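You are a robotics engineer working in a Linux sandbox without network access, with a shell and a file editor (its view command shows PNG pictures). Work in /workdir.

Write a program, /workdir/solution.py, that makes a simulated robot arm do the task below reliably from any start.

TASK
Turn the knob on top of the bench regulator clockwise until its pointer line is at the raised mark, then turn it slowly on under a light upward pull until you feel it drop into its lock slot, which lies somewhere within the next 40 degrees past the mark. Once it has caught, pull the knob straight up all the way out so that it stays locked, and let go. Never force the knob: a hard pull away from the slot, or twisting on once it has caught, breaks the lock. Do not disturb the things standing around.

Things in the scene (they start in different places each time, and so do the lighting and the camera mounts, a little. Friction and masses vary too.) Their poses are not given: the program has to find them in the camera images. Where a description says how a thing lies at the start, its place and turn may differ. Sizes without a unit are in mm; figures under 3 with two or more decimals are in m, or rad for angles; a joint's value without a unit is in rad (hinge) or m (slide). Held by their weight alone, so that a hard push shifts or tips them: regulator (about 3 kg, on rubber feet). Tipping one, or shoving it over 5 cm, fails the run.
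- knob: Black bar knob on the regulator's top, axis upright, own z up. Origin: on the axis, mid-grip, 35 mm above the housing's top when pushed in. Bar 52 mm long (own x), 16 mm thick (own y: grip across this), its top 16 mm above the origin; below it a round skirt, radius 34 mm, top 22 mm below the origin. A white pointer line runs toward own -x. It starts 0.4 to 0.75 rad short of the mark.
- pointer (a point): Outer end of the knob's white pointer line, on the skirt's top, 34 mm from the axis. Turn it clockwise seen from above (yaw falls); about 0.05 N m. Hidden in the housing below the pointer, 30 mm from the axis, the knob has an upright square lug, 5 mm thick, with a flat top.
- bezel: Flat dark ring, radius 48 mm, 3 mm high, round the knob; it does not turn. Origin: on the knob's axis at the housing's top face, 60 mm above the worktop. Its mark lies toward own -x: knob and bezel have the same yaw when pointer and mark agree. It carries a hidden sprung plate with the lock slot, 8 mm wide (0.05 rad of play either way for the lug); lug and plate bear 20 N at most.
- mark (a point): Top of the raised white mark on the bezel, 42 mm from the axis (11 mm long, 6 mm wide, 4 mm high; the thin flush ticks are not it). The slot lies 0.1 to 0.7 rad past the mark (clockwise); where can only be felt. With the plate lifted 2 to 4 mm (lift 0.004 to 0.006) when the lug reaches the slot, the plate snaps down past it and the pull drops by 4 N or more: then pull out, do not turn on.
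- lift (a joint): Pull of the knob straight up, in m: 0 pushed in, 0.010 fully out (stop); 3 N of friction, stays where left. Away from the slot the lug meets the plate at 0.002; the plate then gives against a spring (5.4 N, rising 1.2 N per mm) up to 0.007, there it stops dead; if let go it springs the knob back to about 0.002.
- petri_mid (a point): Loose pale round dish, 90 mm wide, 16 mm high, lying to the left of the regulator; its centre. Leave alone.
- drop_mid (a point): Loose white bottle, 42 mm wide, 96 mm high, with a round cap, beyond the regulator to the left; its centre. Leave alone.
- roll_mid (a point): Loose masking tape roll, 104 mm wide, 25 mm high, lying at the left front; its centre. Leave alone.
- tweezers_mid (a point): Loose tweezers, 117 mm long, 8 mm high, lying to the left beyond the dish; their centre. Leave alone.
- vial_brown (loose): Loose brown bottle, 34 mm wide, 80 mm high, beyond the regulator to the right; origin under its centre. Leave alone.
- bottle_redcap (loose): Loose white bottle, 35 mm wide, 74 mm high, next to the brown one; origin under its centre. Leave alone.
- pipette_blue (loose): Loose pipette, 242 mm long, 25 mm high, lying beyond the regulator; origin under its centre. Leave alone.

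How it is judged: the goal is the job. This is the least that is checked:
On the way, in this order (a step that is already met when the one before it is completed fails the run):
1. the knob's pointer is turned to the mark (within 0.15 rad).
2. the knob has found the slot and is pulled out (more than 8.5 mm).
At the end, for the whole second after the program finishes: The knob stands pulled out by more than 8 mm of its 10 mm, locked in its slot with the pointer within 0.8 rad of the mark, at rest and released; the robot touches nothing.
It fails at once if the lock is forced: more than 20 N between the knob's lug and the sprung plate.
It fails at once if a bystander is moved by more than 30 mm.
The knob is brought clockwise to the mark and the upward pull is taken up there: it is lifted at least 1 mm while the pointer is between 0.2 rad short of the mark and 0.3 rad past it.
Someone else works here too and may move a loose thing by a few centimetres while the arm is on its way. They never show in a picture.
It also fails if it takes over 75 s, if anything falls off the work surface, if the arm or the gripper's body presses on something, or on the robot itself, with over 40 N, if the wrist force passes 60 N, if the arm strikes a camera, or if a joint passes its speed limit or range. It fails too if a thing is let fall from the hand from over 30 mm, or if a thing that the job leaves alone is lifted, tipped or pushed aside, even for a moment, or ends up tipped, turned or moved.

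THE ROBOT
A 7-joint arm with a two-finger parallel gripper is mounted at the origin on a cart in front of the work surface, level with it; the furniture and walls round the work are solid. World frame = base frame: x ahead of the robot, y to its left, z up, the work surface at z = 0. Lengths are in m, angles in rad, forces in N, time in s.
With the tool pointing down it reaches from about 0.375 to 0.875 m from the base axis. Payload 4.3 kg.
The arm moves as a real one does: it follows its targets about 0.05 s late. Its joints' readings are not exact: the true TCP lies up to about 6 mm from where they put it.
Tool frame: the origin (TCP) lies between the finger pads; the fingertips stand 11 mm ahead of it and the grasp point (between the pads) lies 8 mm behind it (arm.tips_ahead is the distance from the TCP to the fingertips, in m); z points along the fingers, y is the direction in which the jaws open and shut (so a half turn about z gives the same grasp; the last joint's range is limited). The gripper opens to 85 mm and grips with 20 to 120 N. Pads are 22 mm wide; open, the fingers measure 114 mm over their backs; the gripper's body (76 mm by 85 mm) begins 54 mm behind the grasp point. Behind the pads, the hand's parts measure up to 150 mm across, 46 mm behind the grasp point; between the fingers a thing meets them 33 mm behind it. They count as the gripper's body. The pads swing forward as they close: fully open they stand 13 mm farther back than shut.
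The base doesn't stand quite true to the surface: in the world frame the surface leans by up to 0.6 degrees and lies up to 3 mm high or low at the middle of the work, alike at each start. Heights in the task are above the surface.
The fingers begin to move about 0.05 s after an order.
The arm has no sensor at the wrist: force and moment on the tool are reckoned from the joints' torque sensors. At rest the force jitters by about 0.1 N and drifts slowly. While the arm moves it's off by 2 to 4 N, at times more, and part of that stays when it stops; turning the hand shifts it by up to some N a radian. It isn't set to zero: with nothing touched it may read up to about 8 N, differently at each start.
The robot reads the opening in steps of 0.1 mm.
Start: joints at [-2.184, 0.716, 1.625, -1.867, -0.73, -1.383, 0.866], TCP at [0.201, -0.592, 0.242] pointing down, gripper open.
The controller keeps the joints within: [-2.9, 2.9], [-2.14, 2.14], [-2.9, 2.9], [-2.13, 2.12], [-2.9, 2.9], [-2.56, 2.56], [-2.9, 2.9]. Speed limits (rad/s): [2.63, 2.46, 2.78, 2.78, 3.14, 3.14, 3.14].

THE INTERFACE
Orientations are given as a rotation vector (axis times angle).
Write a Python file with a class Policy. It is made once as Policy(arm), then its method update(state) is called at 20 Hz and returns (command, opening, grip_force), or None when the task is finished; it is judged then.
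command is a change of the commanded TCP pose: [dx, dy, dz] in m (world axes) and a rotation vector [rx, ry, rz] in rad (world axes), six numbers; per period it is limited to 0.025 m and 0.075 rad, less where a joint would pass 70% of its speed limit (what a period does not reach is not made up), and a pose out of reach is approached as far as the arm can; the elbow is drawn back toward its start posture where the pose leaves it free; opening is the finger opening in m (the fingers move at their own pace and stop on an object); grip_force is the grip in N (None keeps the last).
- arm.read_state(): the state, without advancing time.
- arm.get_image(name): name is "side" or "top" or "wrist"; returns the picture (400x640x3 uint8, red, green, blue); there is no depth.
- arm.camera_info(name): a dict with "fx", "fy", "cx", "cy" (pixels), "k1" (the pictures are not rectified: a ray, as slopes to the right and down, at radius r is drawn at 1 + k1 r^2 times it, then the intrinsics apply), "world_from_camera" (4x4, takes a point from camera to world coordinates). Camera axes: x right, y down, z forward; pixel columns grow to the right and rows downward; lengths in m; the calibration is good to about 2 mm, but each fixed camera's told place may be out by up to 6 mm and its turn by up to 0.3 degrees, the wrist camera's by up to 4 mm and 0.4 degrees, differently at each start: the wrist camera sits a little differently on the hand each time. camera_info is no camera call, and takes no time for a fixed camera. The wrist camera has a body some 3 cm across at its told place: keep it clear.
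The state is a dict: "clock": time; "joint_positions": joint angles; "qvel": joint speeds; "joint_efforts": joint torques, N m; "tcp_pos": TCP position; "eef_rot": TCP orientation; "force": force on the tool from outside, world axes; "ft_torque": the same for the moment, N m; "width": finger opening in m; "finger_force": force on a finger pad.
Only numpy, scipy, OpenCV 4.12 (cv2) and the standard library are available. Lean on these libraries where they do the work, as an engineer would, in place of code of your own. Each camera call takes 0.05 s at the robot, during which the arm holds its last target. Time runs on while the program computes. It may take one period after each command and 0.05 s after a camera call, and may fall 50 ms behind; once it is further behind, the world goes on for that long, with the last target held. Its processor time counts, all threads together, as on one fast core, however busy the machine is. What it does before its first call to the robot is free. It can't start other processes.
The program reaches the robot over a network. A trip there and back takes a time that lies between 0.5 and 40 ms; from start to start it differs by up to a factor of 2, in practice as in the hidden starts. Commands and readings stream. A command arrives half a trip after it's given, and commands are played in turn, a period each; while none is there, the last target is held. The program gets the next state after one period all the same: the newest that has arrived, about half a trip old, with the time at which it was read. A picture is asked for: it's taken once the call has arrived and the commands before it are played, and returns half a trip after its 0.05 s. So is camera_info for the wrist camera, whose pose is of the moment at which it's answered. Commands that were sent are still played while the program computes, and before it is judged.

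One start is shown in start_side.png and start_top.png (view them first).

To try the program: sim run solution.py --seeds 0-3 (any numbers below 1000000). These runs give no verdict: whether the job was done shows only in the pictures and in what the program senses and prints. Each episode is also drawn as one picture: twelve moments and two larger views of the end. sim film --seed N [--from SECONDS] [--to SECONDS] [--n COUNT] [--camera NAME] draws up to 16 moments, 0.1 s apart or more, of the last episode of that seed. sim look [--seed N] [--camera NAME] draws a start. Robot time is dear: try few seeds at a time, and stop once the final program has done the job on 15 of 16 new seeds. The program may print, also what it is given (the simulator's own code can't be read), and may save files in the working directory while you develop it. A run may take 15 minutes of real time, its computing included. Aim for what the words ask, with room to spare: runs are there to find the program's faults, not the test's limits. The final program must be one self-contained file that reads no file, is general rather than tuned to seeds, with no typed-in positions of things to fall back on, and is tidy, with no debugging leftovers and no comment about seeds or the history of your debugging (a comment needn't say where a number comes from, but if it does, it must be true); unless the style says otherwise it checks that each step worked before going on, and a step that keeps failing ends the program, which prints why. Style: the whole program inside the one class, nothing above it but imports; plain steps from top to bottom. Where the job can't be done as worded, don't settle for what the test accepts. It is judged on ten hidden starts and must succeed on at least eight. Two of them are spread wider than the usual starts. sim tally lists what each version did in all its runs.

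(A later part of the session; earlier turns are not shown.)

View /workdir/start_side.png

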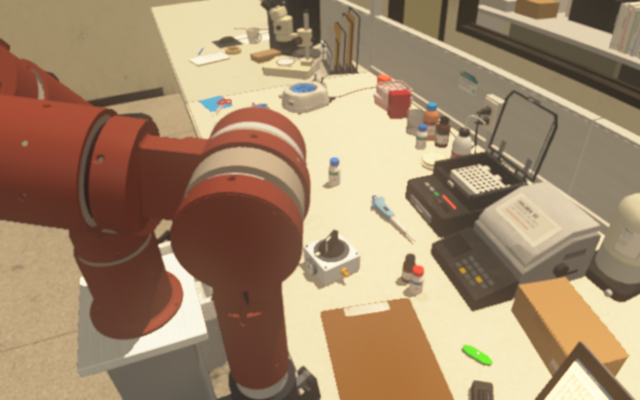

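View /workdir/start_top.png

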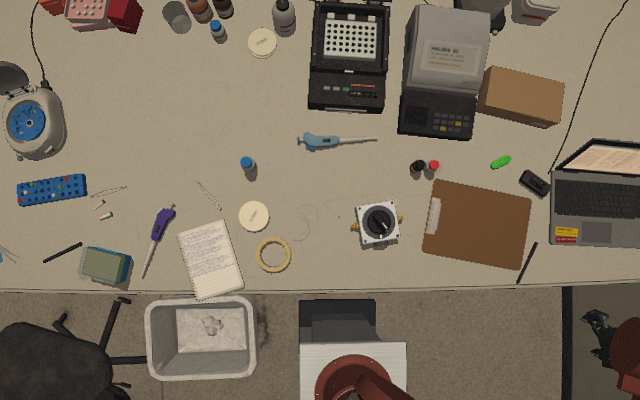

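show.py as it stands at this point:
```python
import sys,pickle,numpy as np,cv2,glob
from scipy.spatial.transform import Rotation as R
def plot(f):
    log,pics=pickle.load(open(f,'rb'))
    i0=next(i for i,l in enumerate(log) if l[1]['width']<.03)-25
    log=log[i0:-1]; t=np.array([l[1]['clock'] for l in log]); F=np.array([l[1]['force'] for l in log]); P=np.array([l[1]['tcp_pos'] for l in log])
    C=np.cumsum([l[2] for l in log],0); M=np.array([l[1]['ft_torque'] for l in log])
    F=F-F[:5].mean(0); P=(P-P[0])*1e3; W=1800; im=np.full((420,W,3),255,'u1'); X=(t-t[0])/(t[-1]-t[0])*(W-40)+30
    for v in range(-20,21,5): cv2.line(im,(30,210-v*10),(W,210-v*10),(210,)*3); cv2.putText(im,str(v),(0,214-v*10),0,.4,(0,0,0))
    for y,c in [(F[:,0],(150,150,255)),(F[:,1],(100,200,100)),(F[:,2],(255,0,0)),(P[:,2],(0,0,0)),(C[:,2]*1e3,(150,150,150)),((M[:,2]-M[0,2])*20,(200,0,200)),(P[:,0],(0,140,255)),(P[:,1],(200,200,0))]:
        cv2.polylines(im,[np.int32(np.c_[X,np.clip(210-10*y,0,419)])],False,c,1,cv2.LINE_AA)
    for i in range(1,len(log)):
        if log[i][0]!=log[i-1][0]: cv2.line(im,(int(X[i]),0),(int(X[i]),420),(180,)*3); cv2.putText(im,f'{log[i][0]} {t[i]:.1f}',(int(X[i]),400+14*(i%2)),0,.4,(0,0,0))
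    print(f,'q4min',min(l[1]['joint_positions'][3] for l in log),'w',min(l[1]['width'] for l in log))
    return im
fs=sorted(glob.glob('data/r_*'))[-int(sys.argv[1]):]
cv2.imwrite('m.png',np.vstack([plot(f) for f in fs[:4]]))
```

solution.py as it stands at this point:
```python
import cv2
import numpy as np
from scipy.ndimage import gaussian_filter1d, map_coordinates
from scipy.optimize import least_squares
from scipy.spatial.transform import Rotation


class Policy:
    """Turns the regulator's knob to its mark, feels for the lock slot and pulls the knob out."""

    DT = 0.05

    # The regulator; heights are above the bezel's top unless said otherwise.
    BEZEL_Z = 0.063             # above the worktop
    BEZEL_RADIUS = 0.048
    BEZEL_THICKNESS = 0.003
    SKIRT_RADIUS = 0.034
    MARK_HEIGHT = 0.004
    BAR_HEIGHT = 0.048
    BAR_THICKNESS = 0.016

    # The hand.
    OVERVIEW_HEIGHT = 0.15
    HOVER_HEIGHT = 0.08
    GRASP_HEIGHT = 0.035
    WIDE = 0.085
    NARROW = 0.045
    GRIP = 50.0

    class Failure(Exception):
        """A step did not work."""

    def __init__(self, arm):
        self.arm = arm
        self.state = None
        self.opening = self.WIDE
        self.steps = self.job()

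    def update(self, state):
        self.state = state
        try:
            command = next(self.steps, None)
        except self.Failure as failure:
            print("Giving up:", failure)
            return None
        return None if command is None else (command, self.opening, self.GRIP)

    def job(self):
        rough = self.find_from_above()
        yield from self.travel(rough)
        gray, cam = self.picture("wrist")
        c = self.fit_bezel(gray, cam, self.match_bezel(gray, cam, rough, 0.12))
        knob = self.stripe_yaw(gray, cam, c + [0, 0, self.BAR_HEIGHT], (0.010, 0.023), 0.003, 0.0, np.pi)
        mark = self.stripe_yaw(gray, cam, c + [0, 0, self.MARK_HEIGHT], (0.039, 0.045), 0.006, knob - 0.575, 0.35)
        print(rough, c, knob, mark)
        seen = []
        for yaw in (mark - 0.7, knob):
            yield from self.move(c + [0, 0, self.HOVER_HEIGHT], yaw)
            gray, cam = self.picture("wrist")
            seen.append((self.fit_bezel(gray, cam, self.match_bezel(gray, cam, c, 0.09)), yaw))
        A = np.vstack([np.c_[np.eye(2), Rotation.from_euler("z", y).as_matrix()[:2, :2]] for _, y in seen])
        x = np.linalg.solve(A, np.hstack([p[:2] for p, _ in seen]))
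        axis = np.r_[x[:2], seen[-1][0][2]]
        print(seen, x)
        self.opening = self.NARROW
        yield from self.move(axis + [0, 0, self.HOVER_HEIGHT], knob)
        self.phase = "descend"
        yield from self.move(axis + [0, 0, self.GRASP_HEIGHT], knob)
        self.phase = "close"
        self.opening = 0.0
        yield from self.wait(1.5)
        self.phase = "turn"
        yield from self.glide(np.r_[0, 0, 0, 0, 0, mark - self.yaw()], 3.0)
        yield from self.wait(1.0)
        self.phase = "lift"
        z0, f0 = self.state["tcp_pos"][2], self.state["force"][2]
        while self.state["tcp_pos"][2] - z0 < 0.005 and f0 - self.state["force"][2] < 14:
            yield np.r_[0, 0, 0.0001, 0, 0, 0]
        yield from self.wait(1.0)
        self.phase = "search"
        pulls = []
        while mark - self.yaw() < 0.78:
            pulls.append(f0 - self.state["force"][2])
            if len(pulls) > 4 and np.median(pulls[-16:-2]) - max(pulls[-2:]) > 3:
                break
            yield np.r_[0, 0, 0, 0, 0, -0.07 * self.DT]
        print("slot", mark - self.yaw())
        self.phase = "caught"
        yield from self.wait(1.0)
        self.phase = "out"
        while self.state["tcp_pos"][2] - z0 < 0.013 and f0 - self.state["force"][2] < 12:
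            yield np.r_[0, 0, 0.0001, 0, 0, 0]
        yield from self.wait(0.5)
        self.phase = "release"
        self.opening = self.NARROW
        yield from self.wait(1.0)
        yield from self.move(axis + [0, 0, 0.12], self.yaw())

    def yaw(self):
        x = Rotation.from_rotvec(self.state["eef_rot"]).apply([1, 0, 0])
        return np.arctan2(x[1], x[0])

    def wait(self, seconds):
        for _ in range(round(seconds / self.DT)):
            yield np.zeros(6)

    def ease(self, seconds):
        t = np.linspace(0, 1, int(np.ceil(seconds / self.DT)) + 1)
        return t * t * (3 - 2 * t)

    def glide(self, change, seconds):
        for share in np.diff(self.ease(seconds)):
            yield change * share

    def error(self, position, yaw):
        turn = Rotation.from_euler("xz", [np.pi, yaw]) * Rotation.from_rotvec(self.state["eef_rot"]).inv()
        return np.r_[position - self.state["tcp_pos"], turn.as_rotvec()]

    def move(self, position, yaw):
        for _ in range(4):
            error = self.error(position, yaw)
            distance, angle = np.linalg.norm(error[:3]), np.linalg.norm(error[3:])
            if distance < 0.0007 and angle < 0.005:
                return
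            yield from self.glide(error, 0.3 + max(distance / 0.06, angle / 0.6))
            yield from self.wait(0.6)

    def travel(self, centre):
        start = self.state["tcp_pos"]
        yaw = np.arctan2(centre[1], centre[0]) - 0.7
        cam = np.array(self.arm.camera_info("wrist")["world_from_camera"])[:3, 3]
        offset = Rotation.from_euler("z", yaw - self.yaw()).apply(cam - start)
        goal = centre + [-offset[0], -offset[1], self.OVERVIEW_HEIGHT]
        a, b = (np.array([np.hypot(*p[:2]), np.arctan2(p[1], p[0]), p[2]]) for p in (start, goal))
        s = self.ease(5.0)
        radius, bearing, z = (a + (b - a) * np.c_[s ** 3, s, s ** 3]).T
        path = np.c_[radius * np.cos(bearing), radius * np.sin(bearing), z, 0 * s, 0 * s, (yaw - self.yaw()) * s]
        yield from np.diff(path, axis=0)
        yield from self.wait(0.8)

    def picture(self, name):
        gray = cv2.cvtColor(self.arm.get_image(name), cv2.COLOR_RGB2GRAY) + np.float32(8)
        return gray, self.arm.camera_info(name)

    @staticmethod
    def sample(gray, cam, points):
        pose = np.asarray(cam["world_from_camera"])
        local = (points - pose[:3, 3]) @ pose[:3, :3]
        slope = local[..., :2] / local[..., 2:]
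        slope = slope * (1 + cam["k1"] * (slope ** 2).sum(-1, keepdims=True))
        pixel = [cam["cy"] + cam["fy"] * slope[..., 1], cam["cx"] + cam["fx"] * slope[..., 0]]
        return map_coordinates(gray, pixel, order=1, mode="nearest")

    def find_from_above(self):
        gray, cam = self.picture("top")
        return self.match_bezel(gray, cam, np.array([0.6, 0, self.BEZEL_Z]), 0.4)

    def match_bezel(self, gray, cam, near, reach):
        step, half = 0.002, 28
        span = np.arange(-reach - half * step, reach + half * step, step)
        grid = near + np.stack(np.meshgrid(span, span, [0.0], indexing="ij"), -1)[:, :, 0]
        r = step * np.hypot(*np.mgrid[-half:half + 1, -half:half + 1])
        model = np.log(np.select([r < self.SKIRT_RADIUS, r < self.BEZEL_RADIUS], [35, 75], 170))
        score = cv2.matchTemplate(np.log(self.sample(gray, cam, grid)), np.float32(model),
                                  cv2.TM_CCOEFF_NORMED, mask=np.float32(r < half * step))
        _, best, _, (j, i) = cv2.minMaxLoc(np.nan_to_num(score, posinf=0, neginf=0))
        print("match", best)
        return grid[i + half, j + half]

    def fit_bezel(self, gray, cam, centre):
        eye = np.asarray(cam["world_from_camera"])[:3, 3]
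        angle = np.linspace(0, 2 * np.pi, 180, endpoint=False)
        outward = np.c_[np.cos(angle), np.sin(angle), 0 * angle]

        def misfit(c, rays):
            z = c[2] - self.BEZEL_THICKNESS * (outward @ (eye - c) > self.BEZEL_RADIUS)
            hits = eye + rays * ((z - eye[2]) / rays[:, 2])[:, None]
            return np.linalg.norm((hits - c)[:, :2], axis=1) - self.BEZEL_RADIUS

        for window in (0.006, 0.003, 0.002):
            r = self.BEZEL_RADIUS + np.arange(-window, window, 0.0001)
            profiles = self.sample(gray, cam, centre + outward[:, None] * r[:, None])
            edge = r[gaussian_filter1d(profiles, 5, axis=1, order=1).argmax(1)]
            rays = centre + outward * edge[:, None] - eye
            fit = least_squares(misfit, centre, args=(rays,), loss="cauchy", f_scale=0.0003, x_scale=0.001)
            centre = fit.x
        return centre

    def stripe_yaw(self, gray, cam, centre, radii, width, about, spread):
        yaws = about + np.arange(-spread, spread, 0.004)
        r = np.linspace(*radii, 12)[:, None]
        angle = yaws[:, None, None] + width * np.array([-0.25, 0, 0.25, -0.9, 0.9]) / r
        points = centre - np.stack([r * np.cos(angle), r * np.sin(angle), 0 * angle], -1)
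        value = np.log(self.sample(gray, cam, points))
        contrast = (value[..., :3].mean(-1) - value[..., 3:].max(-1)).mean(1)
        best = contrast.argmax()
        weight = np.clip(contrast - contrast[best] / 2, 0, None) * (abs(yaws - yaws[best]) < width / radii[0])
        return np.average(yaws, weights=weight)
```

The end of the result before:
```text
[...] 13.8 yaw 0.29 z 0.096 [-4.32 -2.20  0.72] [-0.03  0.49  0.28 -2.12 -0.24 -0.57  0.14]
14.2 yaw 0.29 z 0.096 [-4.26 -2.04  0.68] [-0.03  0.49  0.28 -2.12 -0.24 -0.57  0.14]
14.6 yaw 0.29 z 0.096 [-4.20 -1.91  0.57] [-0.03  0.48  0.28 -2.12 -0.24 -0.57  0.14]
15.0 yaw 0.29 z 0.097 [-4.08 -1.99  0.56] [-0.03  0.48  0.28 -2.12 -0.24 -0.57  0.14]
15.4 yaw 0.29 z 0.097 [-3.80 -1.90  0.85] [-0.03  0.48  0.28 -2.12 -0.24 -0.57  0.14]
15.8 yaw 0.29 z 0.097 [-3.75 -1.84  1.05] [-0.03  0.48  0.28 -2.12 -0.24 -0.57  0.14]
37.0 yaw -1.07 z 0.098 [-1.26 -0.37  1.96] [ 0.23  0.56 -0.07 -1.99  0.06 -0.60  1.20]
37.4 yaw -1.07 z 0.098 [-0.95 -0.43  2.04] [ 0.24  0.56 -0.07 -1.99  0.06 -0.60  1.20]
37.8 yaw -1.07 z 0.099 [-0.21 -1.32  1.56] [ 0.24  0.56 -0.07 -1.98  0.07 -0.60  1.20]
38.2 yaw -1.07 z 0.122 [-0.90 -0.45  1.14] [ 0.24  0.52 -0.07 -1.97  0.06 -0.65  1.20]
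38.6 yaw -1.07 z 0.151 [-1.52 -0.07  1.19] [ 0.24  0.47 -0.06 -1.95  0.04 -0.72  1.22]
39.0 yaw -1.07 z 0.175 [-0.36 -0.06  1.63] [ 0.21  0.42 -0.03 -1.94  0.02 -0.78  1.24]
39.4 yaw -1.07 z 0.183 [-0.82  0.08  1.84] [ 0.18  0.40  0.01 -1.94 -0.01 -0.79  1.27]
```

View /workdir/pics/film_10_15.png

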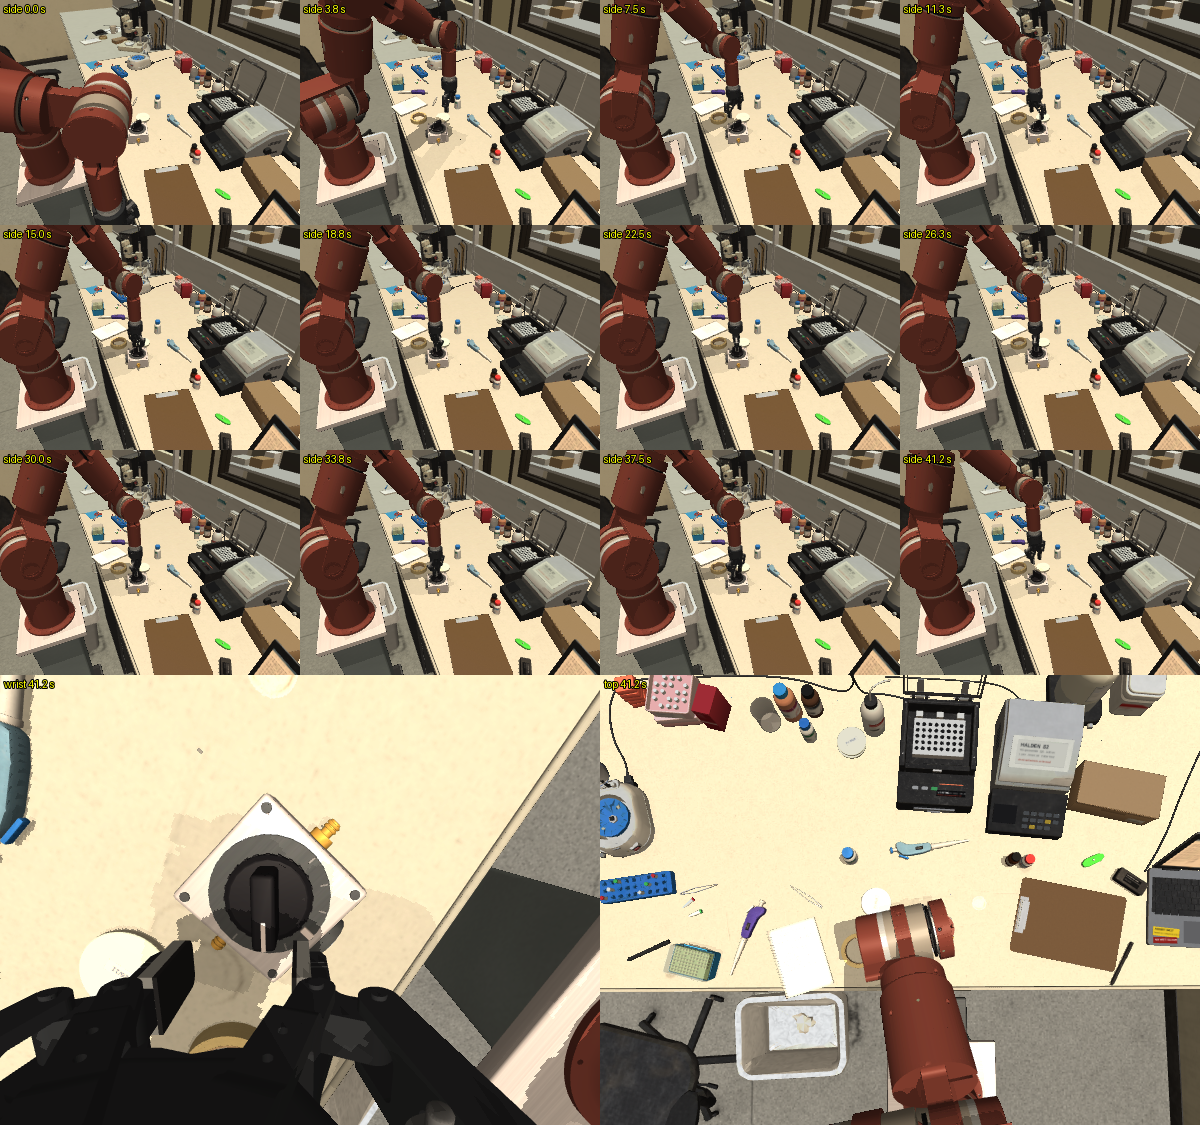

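```bash
cd /workdir; cat > t4.py <<'E'
import sys,pickle,numpy as np,glob
from scipy.spatial.transform import Rotation as R
np.set_printoptions(precision=1,suppress=True,linewidth=220,floatmode='fixed')
for f in sorted(glob.glob('data/r_*')):
    log,_=pickle.load(open(f,'rb')); print(f)
    p=log[0][1]['tcp_pos'].copy(); r=R.from_rotvec(log[0][1]['eef_rot']); still=0
    for i,(ph,s,c) in enumerate(log[:-1]):
        if still>=6 and i%4==0 and s['width']>.03: print('%.1f'%s['clock'],still,(s['tcp_pos']-p)*1e3,(R.from_rotvec(s['eef_rot'])*r.inv()).as_rotvec()*1e3)
        still=still+1 if not c.any() else 0
        p+=c[:3]; r=R.from_rotvec(c[3:])*r
E
python3 t4.py
```

```text
data/r_1799218447.921.pk
5.5 8 [ 0.1 -0.1  0.2] [-0.5 -0.5  0.0]
5.7 12 [ 0.1 -0.1  0.1] [-0.4 -0.4 -0.3]
5.9 16 [ 0.2 -0.2  0.0] [-0.4 -0.3 -0.5]
8.4 8 [0.2 0.2 0.1] [ 0.1 -0.5  0.6]
8.6 12 [ 0.2 -0.2 -0.3] [-0.3 -0.2  0.3]
11.3 6 [ 0.7 -1.1  0.1] [-0.7 -1.2 -0.7]
11.5 10 [ 0.9 -2.5  0.7] [-0.9 -1.7 -2.4]
12.3 7 [ 0.1 -0.4  0.4] [ 0.0 -0.8  0.1]
12.5 11 [-0.0 -0.3  0.3] [ 0.1 -0.6  0.2]
13.3 8 [ 0.5 -0.9  0.4] [ 0.5 -0.7 -1.6]
13.5 12 [ 0.2 -0.4  0.4] [ 0.3 -0.7 -0.3]
14.4 8 [ 0.5 -0.0  0.5] [ 0.9 -0.8 -0.7]
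14.6 12 [ 0.6 -0.6  0.6] [ 0.7 -1.0 -1.4]
16.0 6 [-0.0  0.1 -0.2] [ 1.3 -0.3  0.2]
16.2 10 [-0.0 -0.2 -0.6] [ 0.6 -0.2 -0.4]
17.0 7 [-1.0 -0.2 -0.2] [-0.7  0.2  2.1]
17.2 11 [-0.5 -0.2  0.1] [-0.3 -0.2  1.2]
17.4 15 [ 0.2 -0.4  0.4] [ 0.3 -0.7 -0.2]
29.4 14 [1.4 0.1 1.2] [ 1.6 -3.9 -2.4]
29.6 18 [ 1.2 -0.1  1.6] [ 0.6 -3.3 -1.8]
29.8 22 [ 0.3 -0.2  0.4] [ 0.2 -1.1 -0.2]
30.0 26 [-0.0 -0.1  0.3] [ 0.1 -0.5 -0.1]
30.2 30 [ 0.2 -0.2  0.5] [-0.2 -1.2  0.3]
32.2 7 [ 0.2 -0.2  0.7] [-0.0 -1.0 -0.2]
32.4 11 [ 0.2 -0.2  0.7] [ 0.0 -1.1 -0.2]
data/r_1799218455.816.pk
5.5 8 [-0.2  0.3  0.0] [-0.6  0.4 -0.0]
5.7 12 [-0.0  0.7  0.3] [ 0.1 -0.1  0.7]
5.9 16 [0.1 0.1 0.3] [ 0.2 -0.2 -0.3]
8.2 6 [ 0.2 -0.2  0.2] [-0.6  0.0 -0.2]
8.4 10 [ 0.2 -0.3  0.2] [-0.7  0.0 -0.2]
11.5 7 [ 0.6 -0.0  0.6] [ 0.6 -1.4 -0.5]
11.7 11 [ 0.5 -0.1  0.6] [ 0.3 -1.3 -0.5]
12.6 8 [-0.1 -0.5  0.1] [-0.3 -0.5  0.3]
12.8 12 [-0.0 -0.5  0.2] [-0.3 -0.5  0.2]
14.2 7 [ 0.1 -0.1 -0.1] [-0.2 -0.2  0.2]
14.4 11 [ 0.0 -0.1 -0.1] [-0.2 -0.1  0.2]
14.6 15 [0.2 0.5 0.2] [ 0.4 -0.7  1.2]
34.6 37 [-2.4 -0.3 -1.5] [0.1 3.4 4.4]
34.8 41 [-0.0  0.2 -0.0] [ 0.1 -0.4  1.8]
35.0 45 [0.4 0.5 0.3] [ 0.3 -1.1  1.3]
35.2 49 [0.2 0.2 0.3] [ 0.1 -0.8  0.6]
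37.4 8 [0.5 0.1 0.9] [-0.2 -0.9  0.2]
37.6 12 [0.6 0.2 1.0] [ 0.3 -1.2  0.4]
38.4 9 [ 0.1 -0.2  0.4] [-0.8  0.3  0.0]
39.2 6 [-0.2 -0.5  0.1] [-1.5  1.2 -0.1]
39.4 10 [-0.2 -0.5  0.2] [-1.4  1.1 -0.2]
data/r_1799218508.159.pk
5.5 8 [0.2 0.2 1.2] [-0.4 -2.4  0.1]
5.7 12 [-0.0  0.0  0.4] [-0.3 -0.6 -0.1]
5.9 16 [-0.1  0.0  0.2] [-0.2 -0.2 -0.0]
8.4 9 [ 0.1 -0.3  0.2] [-0.7  0.1 -0.2]
11.5 8 [ 0.6 -0.3  0.6] [ 0.1 -1.6 -0.6]
11.7 12 [ 0.5 -0.3  0.5] [ 0.0 -1.3 -0.5]
12.5 8 [ 0.1 -1.4  0.7] [-1.5 -1.2 -1.2]
12.7 12 [ 0.3 -0.8  0.7] [-0.5 -1.6 -0.9]
14.1 6 [-0.3 -0.1 -0.3] [-0.1  0.5  0.2]
14.3 10 [-0.3 -0.1 -0.3] [-0.1  0.4  0.2]
15.1 7 [0.2 0.5 0.5] [ 0.1 -1.3  1.4]
15.3 11 [0.3 0.2 0.6] [ 0.1 -1.4  0.8]
16.1 8 [0.4 0.1 0.6] [ 0.4 -1.5  1.0]
16.3 12 [0.2 0.1 0.3] [ 0.4 -0.9  1.0]
36.9 37 [-1.6 -2.8 -0.3] [-3.0  2.0 -1.0]
37.1 41 [ 0.0 -1.0  0.4] [-1.6 -0.2  0.2]
37.3 45 [-0.1 -0.5  0.4] [-1.2  0.1 -0.2]
37.5 49 [-0.2 -0.5  0.4] [-1.1  0.2 -0.3]
39.7 9 [-0.4 -0.3  0.2] [-1.2  2.0 -0.0]
```

```bash
cd /workdir; cat > solution.py <<'E'
import cv2
import numpy as np
from scipy.ndimage import gaussian_filter1d, map_coordinates
from scipy.optimize import least_squares
from scipy.spatial.transform import Rotation


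class Policy:
    """Turns the regulator's knob to its mark, feels for the lock slot and pulls the knob out.

    The steps are generators that yield one change of the hand's target per period, as
    (dx, dy, dz, dyaw); the hand points down throughout. Start reading at job().
    """

    DT = 0.05

    # The regulator. Heights are above the bezel's top, with the knob pushed in.
    BEZEL_Z = 0.063             # the bezel's top above the worktop
    BEZEL_RADIUS = 0.048
    BEZEL_THICKNESS = 0.003
    SKIRT_RADIUS = 0.034
    MARK_HEIGHT = 0.004
    BAR_HEIGHT = 0.048
    BAR_THICKNESS = 0.016
    PLATE_LIFT = 0.002          # the lug meets the sprung plate
    FULL_LIFT = 0.010
    LAST_SLOT = 0.7             # rad past the mark

    # The hand. Heights are the TCP's, above the bezel's top.
    OVERVIEW_HEIGHT = 0.15
    HOVER_HEIGHT = 0.08
    GRASP_HEIGHT = 0.035
    WIDE = 0.085
    NARROW = 0.04
    GRIP = 40.0

    # Working the knob.
    TURN_SPEED = 0.15           # rad/s, up to the mark
    SEARCH_SPEED = 0.06         # rad/s, past it
    LIFT_SPEED = 0.0016         # m/s
    SEARCH_LIFTS = (0.0045, 0.0059)
    FREE_LIFT = 0.0078          # beyond the plate's dead stop: only reached in the slot
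    TOUCH_PULL = 6.5            # N: more than the knob's friction, less than the plate's preload with it
    DROP = 4.0                  # N
    MAX_PULL = 18.0             # N
    MAX_FORCE = 35.0            # N
    GIVE = 0.00012              # m/s of yielding per N
    SLACK = 1.5                 # N that are not yielded to

    class Failure(Exception):
        """A step did not work."""

    def __init__(self, arm):
        self.arm = arm
        self.state = arm.read_state()
        self.target = self.pose()
        self.opening = self.WIDE
        self.zero_force = np.zeros(3)   # the force read with nothing touched, at zero_yaw
        self.zero_yaw = 0.0
        self.zero_slope = np.zeros(3)   # its change per rad of yaw
        self.pushed_in_z = 0.0          # the TCP's height when it holds the knob pushed in
        self.steps = self.job()

    def update(self, state):
        self.state = state
        change = next(self.steps, None)
        if change is None:
            return None
        self.target = self.target + change
        return np.r_[change[:3], 0.0, 0.0, change[3]], self.opening, self.GRIP

    # ------------------------------------------------------------------ the job

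    def job(self):
        try:
            axis, mark_yaw = yield from self.take_hold()
            yield from self.turn_to_mark(mark_yaw)
            yield from self.feel_for_slot(mark_yaw)
            yield from self.pull_out()
            locked_yaw = self.pose()[3]
            yield from self.let_go()
            yield from self.check_locked(axis, locked_yaw)
            print(f"Done: the knob is locked {mark_yaw - locked_yaw:.2f} rad past the mark.")
        except self.Failure as failure:
            print("Giving up:", failure)
            yield from self.let_go()

    def take_hold(self):
        """Find the knob and grip it, afresh if it was moved. Returns the bezel's centre and yaw."""
        centre = self.match_bezel(self.picture("top"), np.array([0.6, 0.0, self.BEZEL_Z]), 0.4)
        for _ in range(3):
            try:
                centre, knob_yaw, mark_yaw = yield from self.look_from_above(centre)
                axis, seen = yield from self.find_axis(centre, knob_yaw, mark_yaw)
                yield from self.descend(axis, seen, knob_yaw)
                yield from self.grip()
                return axis, mark_yaw
            except self.Failure as failure:
                print("No hold yet:", failure)
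                yield from self.let_go()
        raise self.Failure("could not take hold of the knob")

    def look_from_above(self, near):
        """With the camera over the knob, measure the bezel's centre and the knob's and mark's yaw."""
        yaw = np.arctan2(near[1], near[0]) + 0.5
        eye = np.asarray(self.arm.camera_info("wrist")["world_from_camera"])[:3, 3]
        offset = Rotation.from_euler("z", yaw - self.pose()[3]).apply(eye - self.state["tcp_pos"])
        self.opening = self.WIDE
        yield from self.move(near + [-offset[0], -offset[1], self.OVERVIEW_HEIGHT], yaw)
        view = self.picture("wrist")
        centre = self.locate_bezel(view, near)
        knob_yaw = self.find_stripe(view, centre + [0, 0, self.BAR_HEIGHT], (0.010, 0.023), 0.003, 0.0, np.pi)
        mark_yaw = self.find_stripe(view, centre + [0, 0, self.MARK_HEIGHT], (0.039, 0.045), 0.006,
                                    knob_yaw - 0.575, 0.35)
        return np.r_[centre], knob_yaw, mark_yaw

    def find_axis(self, centre, knob_yaw, mark_yaw):
        """Look at the bezel from both ends of the coming turn.

        The camera's mounting error turns with the hand while the knob stays put, which tells
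        the two apart. The sweep also shows how the force reading shifts with the hand's yaw.
        Returns the true centre, and the centre as seen with the hand at knob_yaw.
        """
        overview_yaw = self.pose()[3]
        end_yaw = mark_yaw - self.LAST_SLOT
        hover = centre + [0, 0, self.HOVER_HEIGHT]
        yield from self.move(hover, end_yaw)
        seen_at_end = self.locate_bezel(self.picture("wrist"), centre)
        yaws, forces = [], []
        for change in self.move(hover, knob_yaw):
            yaws.append(self.pose()[3])
            forces.append(self.state["force"])
            yield change
        seen = self.locate_bezel(self.picture("wrist"), centre)
        self.zero_slope = np.polyfit(yaws, forces, 1)[0]

        def model(yaw):
            return np.c_[np.eye(2), Rotation.from_euler("z", yaw).as_matrix()[:2, :2]]

        solution = np.linalg.solve(np.r_[model(end_yaw), model(knob_yaw)], np.r_[seen_at_end[:2], seen[:2]])
        misfit = np.linalg.norm(model(overview_yaw) @ solution - centre[:2])
        print("DBG axis", centre, knob_yaw, mark_yaw, solution, misfit, self.zero_slope)
        if misfit > 0.005 or np.linalg.norm(solution[2:]) > 0.012:
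            raise self.Failure("the regulator was moved between the pictures")
        return np.r_[solution[:2], seen[2]], seen

    def descend(self, axis, seen, knob_yaw):
        """Lower the open fingers either side of the bar, and check that it is still there."""
        yield from self.move(axis + [0, 0, self.HOVER_HEIGHT], knob_yaw)
        yield from self.tare()
        for change in self.move(axis + [0, 0, self.GRASP_HEIGHT], knob_yaw, speed=0.025):
            if np.linalg.norm(self.force()) > 12:
                raise self.Failure("the fingers met something on the way down")
            yield change
        shift = self.locate_bezel(self.picture("wrist"), seen) - seen
        print("DBG shift", shift)
        if np.linalg.norm(shift[:2]) > 0.005:
            raise self.Failure("the regulator was moved during the descent")

    def grip(self):
        """Close slowly, letting the bar centre the hand."""
        yield from self.tare()
        for self.opening in np.r_[np.linspace(self.WIDE, 0.024, 10), np.linspace(0.024, 0.010, 25)]:
            yield self.yielding()
        self.opening = 0.0
        yield from self.relax(0.8)
        if abs(self.state["width"] - self.BAR_THICKNESS) > 0.003:
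            raise self.Failure(f"the fingers closed to {self.state['width'] * 1000:.1f} mm, not on the bar")
        self.pushed_in_z = self.pose()[2]

    def turn_to_mark(self, mark_yaw):
        turn = mark_yaw - self.target[3]
        for share in np.diff(self.ease(abs(turn) / self.TURN_SPEED)):
            yield self.yielding(turn=turn * share)
        yield from self.relax(0.7)
        if abs(self.pose()[3] - mark_yaw) > 0.03:
            raise self.Failure("the knob did not turn to the mark")

    def feel_for_slot(self, mark_yaw):
        """Lift the plate and turn on until the lug is in the slot.

        The pull also drops when the hand sinks a hair and the knob's friction reverses. So
        each drop stops the turn, and only a knob that then rises freely counts as caught.
        """
        low, high = self.SEARCH_LIFTS
        yield from self.rise(self.FREE_LIFT, self.TOUCH_PULL)
        if self.lift() >= self.FREE_LIFT:
            return
        print("DBG touch", self.lift())
        self.pushed_in_z = self.pose()[2] - self.PLATE_LIFT
        while self.lift() < self.FREE_LIFT:
            while self.lift() > high - 0.0003:
                yield from self.sink(low - 0.0002)
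            yield from self.rise(low, self.MAX_PULL)
            if self.lift() < low:
                raise self.Failure("the plate does not give")
            held = self.pull()
            print("DBG held", held, self.lift(), mark_yaw - self.pose()[3])
            while self.pull() > max(held - self.DROP, self.TOUCH_PULL) and self.lift() < high:
                if mark_yaw - self.pose()[3] > self.LAST_SLOT + 0.07:
                    raise self.Failure("felt no slot past the mark")
                yield self.yielding(rise=0.0, turn=-self.SEARCH_SPEED * self.DT)
            yield from self.rise(self.FREE_LIFT, max(held - self.DROP / 2, self.TOUCH_PULL + 1))

    def pull_out(self):
        yield from self.rise(self.FULL_LIFT + 0.003, self.TOUCH_PULL + 1.5)
        print("DBG out", self.lift())
        if abs(self.lift() - self.FULL_LIFT) > 0.0015:
            raise self.Failure(f"the knob stopped at {self.lift() * 1000:.1f} mm, not at its end stop")
        for _ in range(15):
            yield self.yielding(rise=-self.GIVE * self.DT * max(self.pull() - 5.0, 0.0))

    def let_go(self):
        """Open the fingers and lift them clear of the knob."""
        if self.opening < self.NARROW:
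            for self.opening in np.linspace(self.state["width"], self.NARROW, 15):
                yield np.zeros(4)
            yield from self.wait(0.3)
        clear = max(self.target[2], self.BEZEL_Z + self.HOVER_HEIGHT + self.FULL_LIFT)
        yield from self.glide(np.r_[self.target[:2], clear, self.target[3]], 1.5)

    def check_locked(self, axis, knob_yaw):
        """See from the side, by the pointer line's parallax, that the knob has stayed out."""
        self.opening = self.WIDE
        yield from self.move(self.target[:3], knob_yaw + 1.2)
        view = self.picture("wrist")
        centre = self.locate_bezel(view, axis)
        lifts = np.arange(-0.005, 0.02, 0.0005)
        contrast = np.array([self.stripe_contrast(view, centre + [0, 0, self.BAR_HEIGHT + lift], (0.010, 0.023),
                                                  0.003, np.array([knob_yaw]))[0] for lift in lifts])
        lift = self.peak(lifts, contrast, 0.01)
        print("DBG seen lift", lift, contrast.max())
        if lift < 0.006:
            raise self.Failure(f"the knob stands only {lift * 1000:.0f} mm out after letting go")

    # ------------------------------------------------------------------ feeling

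    def pose(self):
        """The measured TCP as (x, y, z, yaw)."""
        x_axis = Rotation.from_rotvec(self.state["eef_rot"]).apply([1.0, 0.0, 0.0])
        return np.r_[self.state["tcp_pos"], np.arctan2(x_axis[1], x_axis[0])]

    def tare(self):
        readings = []
        for change in self.wait(0.3):
            readings.append(self.state["force"])
            yield change
        self.zero_force, self.zero_yaw = np.mean(readings, axis=0), self.pose()[3]

    def force(self):
        return self.state["force"] - self.zero_force - self.zero_slope * (self.pose()[3] - self.zero_yaw)

    def pull(self):
        return -self.force()[2]

    def lift(self):
        return self.pose()[2] - self.pushed_in_z

    def yielding(self, rise=None, turn=0.0):
        """One period's change that gives way to the force on the hand; upward too, unless rise is set."""
        force = self.force()
        if np.linalg.norm(force) > self.MAX_FORCE:
            raise self.Failure("the force on the hand is too high")
        if self.state["clock"] > 70:
            raise self.Failure("out of time")
        give = self.GIVE * self.DT * (force - np.clip(force, -self.SLACK, self.SLACK))
        return np.r_[give[:2], give[2] if rise is None else rise, turn]

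    def relax(self, seconds):
        for _ in range(round(seconds / self.DT)):
            yield self.yielding()

    def rise(self, lift, pull):
        """Raise the knob until the lift is reached, or the pull is and stays reached."""
        met = 0
        while self.lift() < lift and met < 4:
            met = met + 1 if self.pull() > pull else 0
            yield self.yielding(rise=0.0 if met else self.LIFT_SPEED * self.DT)

    def sink(self, lift):
        while self.lift() > lift:
            yield self.yielding(rise=-self.LIFT_SPEED * self.DT)

    # ------------------------------------------------------------------ moving freely

    def wait(self, seconds):
        for _ in range(round(seconds / self.DT)):
            yield np.zeros(4)

    def ease(self, seconds):
        """The share of a move done after each period, starting and ending at rest."""
        t = np.linspace(0, 1, int(seconds / self.DT) + 2)
        return t * t * (3 - 2 * t)

    def glide(self, goal, seconds):
        """Go to a pose on an arc about the base, which keeps the elbow off its limit."""
        start, end = (np.r_[np.hypot(p[0], p[1]), np.arctan2(p[1], p[0]), p[2:]] for p in (self.target, goal))
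        radius, bearing, z, yaw = (start + (end - start) * self.ease(seconds)[:, None]).T
        yield from np.diff(np.c_[radius * np.cos(bearing), radius * np.sin(bearing), z, yaw], axis=0)

    def move(self, position, yaw, speed=0.07):
        """Go to a pose, settle, and make up for what the controller left out."""
        goal = np.r_[position, yaw]
        for _ in range(3):
            way = goal - self.target
            seconds = max(np.linalg.norm(way[:3]) / speed, abs(way[3]) / 0.6)
            yield from self.glide(goal, 0.4 + min(seconds, 5.0))
            yield from self.wait(0.6)
            error = goal - self.pose()
            if np.linalg.norm(error[:3]) < 0.004 and abs(error[3]) < 0.015:
                return
            print("DBG resync", error)
            self.target = self.pose()
        raise self.Failure("the arm did not reach its pose")

    # ------------------------------------------------------------------ seeing

    def picture(self, name):
        """A grey picture, kept above zero for the sake of logarithms, and its camera."""
        grey = cv2.cvtColor(self.arm.get_image(name), cv2.COLOR_RGB2GRAY) + np.float32(8)
        return grey, self.arm.camera_info(name)

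    @staticmethod
    def sample(view, points):
        """The picture's brightness at world points."""
        grey, camera = view
        pose = np.asarray(camera["world_from_camera"])
        local = (points - pose[:3, 3]) @ pose[:3, :3]
        slope = local[..., :2] / local[..., 2:]
        slope = slope * (1 + camera["k1"] * (slope ** 2).sum(-1, keepdims=True))
        pixel = [camera["cy"] + camera["fy"] * slope[..., 1], camera["cx"] + camera["fx"] * slope[..., 0]]
        return map_coordinates(grey, pixel, order=1, mode="nearest")

    def match_bezel(self, view, near, reach):
        """The rough centre of the black knob in its dark ring on the pale housing."""
        step, half = 0.002, 28
        span = np.arange(-reach - half * step, reach + half * step, step)
        grid = near + np.stack(np.meshgrid(span, span, [0.0], indexing="ij"), -1)[:, :, 0]
        r = step * np.hypot(*np.mgrid[-half:half + 1, -half:half + 1])
        template = np.log(np.select([r < self.SKIRT_RADIUS, r < self.BEZEL_RADIUS], [35, 75], 170))
        score = cv2.matchTemplate(np.log(self.sample(view, grid)), np.float32(template),
                                  cv2.TM_CCOEFF_NORMED, mask=np.float32(r < half * step))
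        _, best, _, (column, row) = cv2.minMaxLoc(np.nan_to_num(score, posinf=0, neginf=0))
        print("DBG match", round(best, 2), end=" ")
        if best < 0.55:
            raise self.Failure("the regulator is not in the picture")
        return grid[row + half, column + half]

    def locate_bezel(self, view, near):
        """The centre of the bezel's top, from a circle of the known radius fitted to its rim."""
        centre = self.match_bezel(view, near, 0.08)
        eye = np.asarray(view[1]["world_from_camera"])[:3, 3]
        angle = np.linspace(0, 2 * np.pi, 180, endpoint=False)
        outward = np.c_[np.cos(angle), np.sin(angle), np.zeros_like(angle)]

        def misfit(c, rays):
            # Where the rim's side faces the camera, the outline is its lower edge.
            z = c[2] - self.BEZEL_THICKNESS * (outward @ (eye - c) > self.BEZEL_RADIUS)
            hits = eye + rays * ((z - eye[2]) / rays[:, 2])[:, None]
            return np.linalg.norm((hits - c)[:, :2], axis=1) - self.BEZEL_RADIUS

        for window in (0.006, 0.003, 0.002):
            r = self.BEZEL_RADIUS + np.arange(-window, window, 0.0001)
            profiles = self.sample(view, centre + outward[:, None] * r[:, None])
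            rim = r[gaussian_filter1d(profiles, 5, axis=1, order=1).argmax(1)]
            rays = centre + outward * rim[:, None] - eye
            fit = least_squares(misfit, centre, args=(rays,), loss="cauchy", f_scale=0.0003, x_scale=0.001)
            centre = fit.x
        print("DBG in", np.mean(abs(fit.fun) < 0.0006).round(2))
        if np.mean(abs(fit.fun) < 0.0006) < 0.5:
            raise self.Failure("the bezel's rim is not clear in the picture")
        return centre

    def stripe_contrast(self, view, centre, radii, width, yaws):
        """For each yaw, how much brighter than both its sides a radial stripe toward own -x is."""
        r = np.linspace(*radii, 12)[:, None]
        angle = yaws[:, None, None] + width * np.array([-0.25, 0.0, 0.25, -0.9, 0.9]) / r
        points = centre - np.stack([r * np.cos(angle), r * np.sin(angle), np.zeros_like(angle)], -1)
        shade = np.log(self.sample(view, points))
        return (shade[..., :3].mean(-1) - shade[..., 3:].max(-1)).mean(1)

    def find_stripe(self, view, centre, radii, width, about, spread):
        """The yaw of a white radial stripe, within spread of about."""
        yaws = about + np.arange(-spread, spread, 0.004)
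        return self.peak(yaws, self.stripe_contrast(view, centre, radii, width, yaws), width / radii[0])

    def peak(self, places, contrast, width):
        """The middle of the highest peak of a stripe's contrast."""
        best = contrast.argmax()
        if contrast[best] < 0.25:
            raise self.Failure("the pointer or the mark is not clear in the picture")
        weights = np.clip(contrast - contrast[best] / 2, 0, None) * (abs(places - places[best]) < width)
        return np.average(places, weights=weights)
E
sed -i "s/(names+\['',''\])\[1\]/'-'.join(n[:6] for n in names[1:3])/" wrap.txt
python3 - <<'E'
s=open('/workdir/show.py').read()
s=s.replace("-25\n","-4\n").replace("log=log[i0:-1];","i1=max(i for i,l in enumerate(log) if l[1]['width']<.03)+15; log=log[i0:i1];").replace("400+14*(i%2)","375+14*(i%4)").replace("{log[i][0]} {t[i]:.1f}","{log[i][0][-6:]} {t[i]:.1f}")
open('/workdir/show.py','w').write(s)
E
cat solution.py wrap.txt > dev.py; sim run dev.py --seeds 0-2; python3 show.py 3
```

View /workdir/m.png

```text
seed 0: ran (66.14 s, 0.05 s of it while the program computed)
  peaks (forces smoothed over 0.04 s; joint_speed as a share of its limit): {'wrist_N': 20.23, 'joint_speed': 0.27}
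  printed:
    DBG match 0.93 DBG match 0.9 DBG in 0.98
    DBG match 0.88 DBG in 0.99
    DBG match 0.83 DBG in 0.93
    DBG axis [0.5683 0.0306 0.0605] 0.28899101947894756 -0.3517976798356769 [ 0.5704  0.0322 -0.0026 -0.0004] 0.00015238529817454484 [-4.5962 -3.4401 -0.3412]
    DBG match 0.81 DBG in 0.94
    DBG shift [ 0.0001 -0.0002  0.0004]
    DBG touch 0.0024995655660885185
    DBG held 13.228552488060583 0.004513548136096918 0.0036995242495970193
    DBG held 11.85698323216925 0.005350288917479101 0.05319158599624574
    DBG held 13.538244201583389 0.005014768335606462 0.06751753975617442
    DBG held 13.823169157305104 0.005119066633565372 0.10018775894284287
    DBG held 13.646158485602472 0.005332315131770057 0.1302970046692125
    DBG held 12.051929958789206 0.0045232744742923076 0.15101268648359067
    DBG held 12.231877319814306 0.004713608025776306 0.2073704673097444
    DBG held 14.543268288862624 0.005240624494952745 0.3679250298557075
    DBG held 13.942728574288514 0.004554183271273923 0.518365037039254
    DBG held 14.1722439830892 0.005076848360131669 0.533565635112584
    DBG out 0.009202505668783584
    DBG match 0.8 DBG in 0.93
    DBG seen lift 0.011768288967518593 1.6856933
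    Done: the knob is locked 0.62 rad past the mark.
    /workdir/data/r_1799218820.081.pk
seed 1: ran (43.55 s, 0.07 s of it while the program computed)
  peaks (forces smoothed over 0.04 s; joint_speed as a share of its limit): {'wrist_N': 15.94, 'joint_speed': 0.22}
  printed:
    DBG match 0.93 DBG match 0.9 DBG in 0.98
    DBG match 0.82 DBG in 0.99
    DBG match 0.86 DBG in 0.94
    DBG axis [0.6157 0.2158 0.061 ] 0.8062276392533262 0.31010615923152823 [ 0.6197  0.2152 -0.0025  0.0037] 0.0003977407146902261 [-1.7658  2.8937 -0.8006]
    DBG match 0.81 DBG in 0.94
    DBG shift [ 0.0003 -0.0001  0.0004]
    DBG touch 0.002093654709156123
    DBG held 13.317277133757166 0.004526359159680526 0.006027723958335562
    DBG out 0.01035880102348434
    DBG match 0.85 DBG in 0.93
    DBG seen lift 0.010712462811327376 1.5074736
    Done: the knob is locked 0.28 rad past the mark.
    /workdir/data/r_1799218800.512.pk
seed 2: ran (66.04 s, 0.05 s of it while the program computed)
  peaks (forces smoothed over 0.04 s; joint_speed as a share of its limit): {'wrist_N': 20.66, 'joint_speed': 0.27}; upsets: ['regulator was moved 19 mm at 7.3 s']
  printed:
    DBG match 0.9 DBG match 0.87 DBG in 0.94
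    DBG match 0.8 DBG in 0.9
    DBG match 0.85 DBG in 0.94
    DBG axis [0.5664 0.0325 0.0592] 0.35961531425369225 -0.2765147622961175 [ 0.5856  0.0254 -0.0033  0.0003] 0.01836669858445742 [-0.0247  1.5384  0.3179]
    No hold yet: the regulator was moved between the pictures
    DBG match 0.86 DBG in 0.95
    DBG match 0.83 DBG in 0.92
    DBG match 0.83 DBG in 0.89
    DBG axis [0.5828 0.0233 0.0588] 0.36389121260997476 -0.2773667135458165 [ 0.5856  0.0257 -0.0033  0.0003] 0.0009145824766554184 [-1.6411  1.4137  1.3892]
    DBG match 0.8 DBG in 0.9
    DBG shift [-0.0001  0.0002  0.0003]
    DBG touch 0.0020677217057507025
    DBG held 13.29752834923439 0.004520515025800517 0.003413131348814491
    DBG held 13.849369010392696 0.005373668582227459 0.05065020074401244
    DBG held 12.879009420002712 0.005081627967200103 0.06186262619970362
    DBG held 14.311172216910956 0.005167612396428975 0.07346787320541437
    DBG held 12.007596813233782 0.0045131462913785 0.26963992150445165
    DBG held 10.86346822500485 0.0046709644432695735 0.2983421654865552
    DBG held 12.644414343478555 0.004730992505054932 0.33556443337262715
    DBG out 0.009719824935410293
    DBG match 0.79 DBG in 0.88
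    DBG seen lift 0.01165000331401164 1.7238569
    Done: the knob is locked 0.48 rad past the mark.
    /workdir/data/r_1799218820.667.pk
seed 0 drawn, picture: /workdir/pics/film_13_0.png
seed 1 drawn, picture: /workdir/pics/film_13_1.png
seed 2 drawn, picture: /workdir/pics/film_13_2.png
3 run
data/r_1799218800.512.pk q4min -1.8976861773610845 w 0.01521
data/r_1799218820.081.pk q4min -2.0748712219302305 w 0.01521
data/r_1799218820.667.pk q4min -2.0506613507818408 w 0.01521
```

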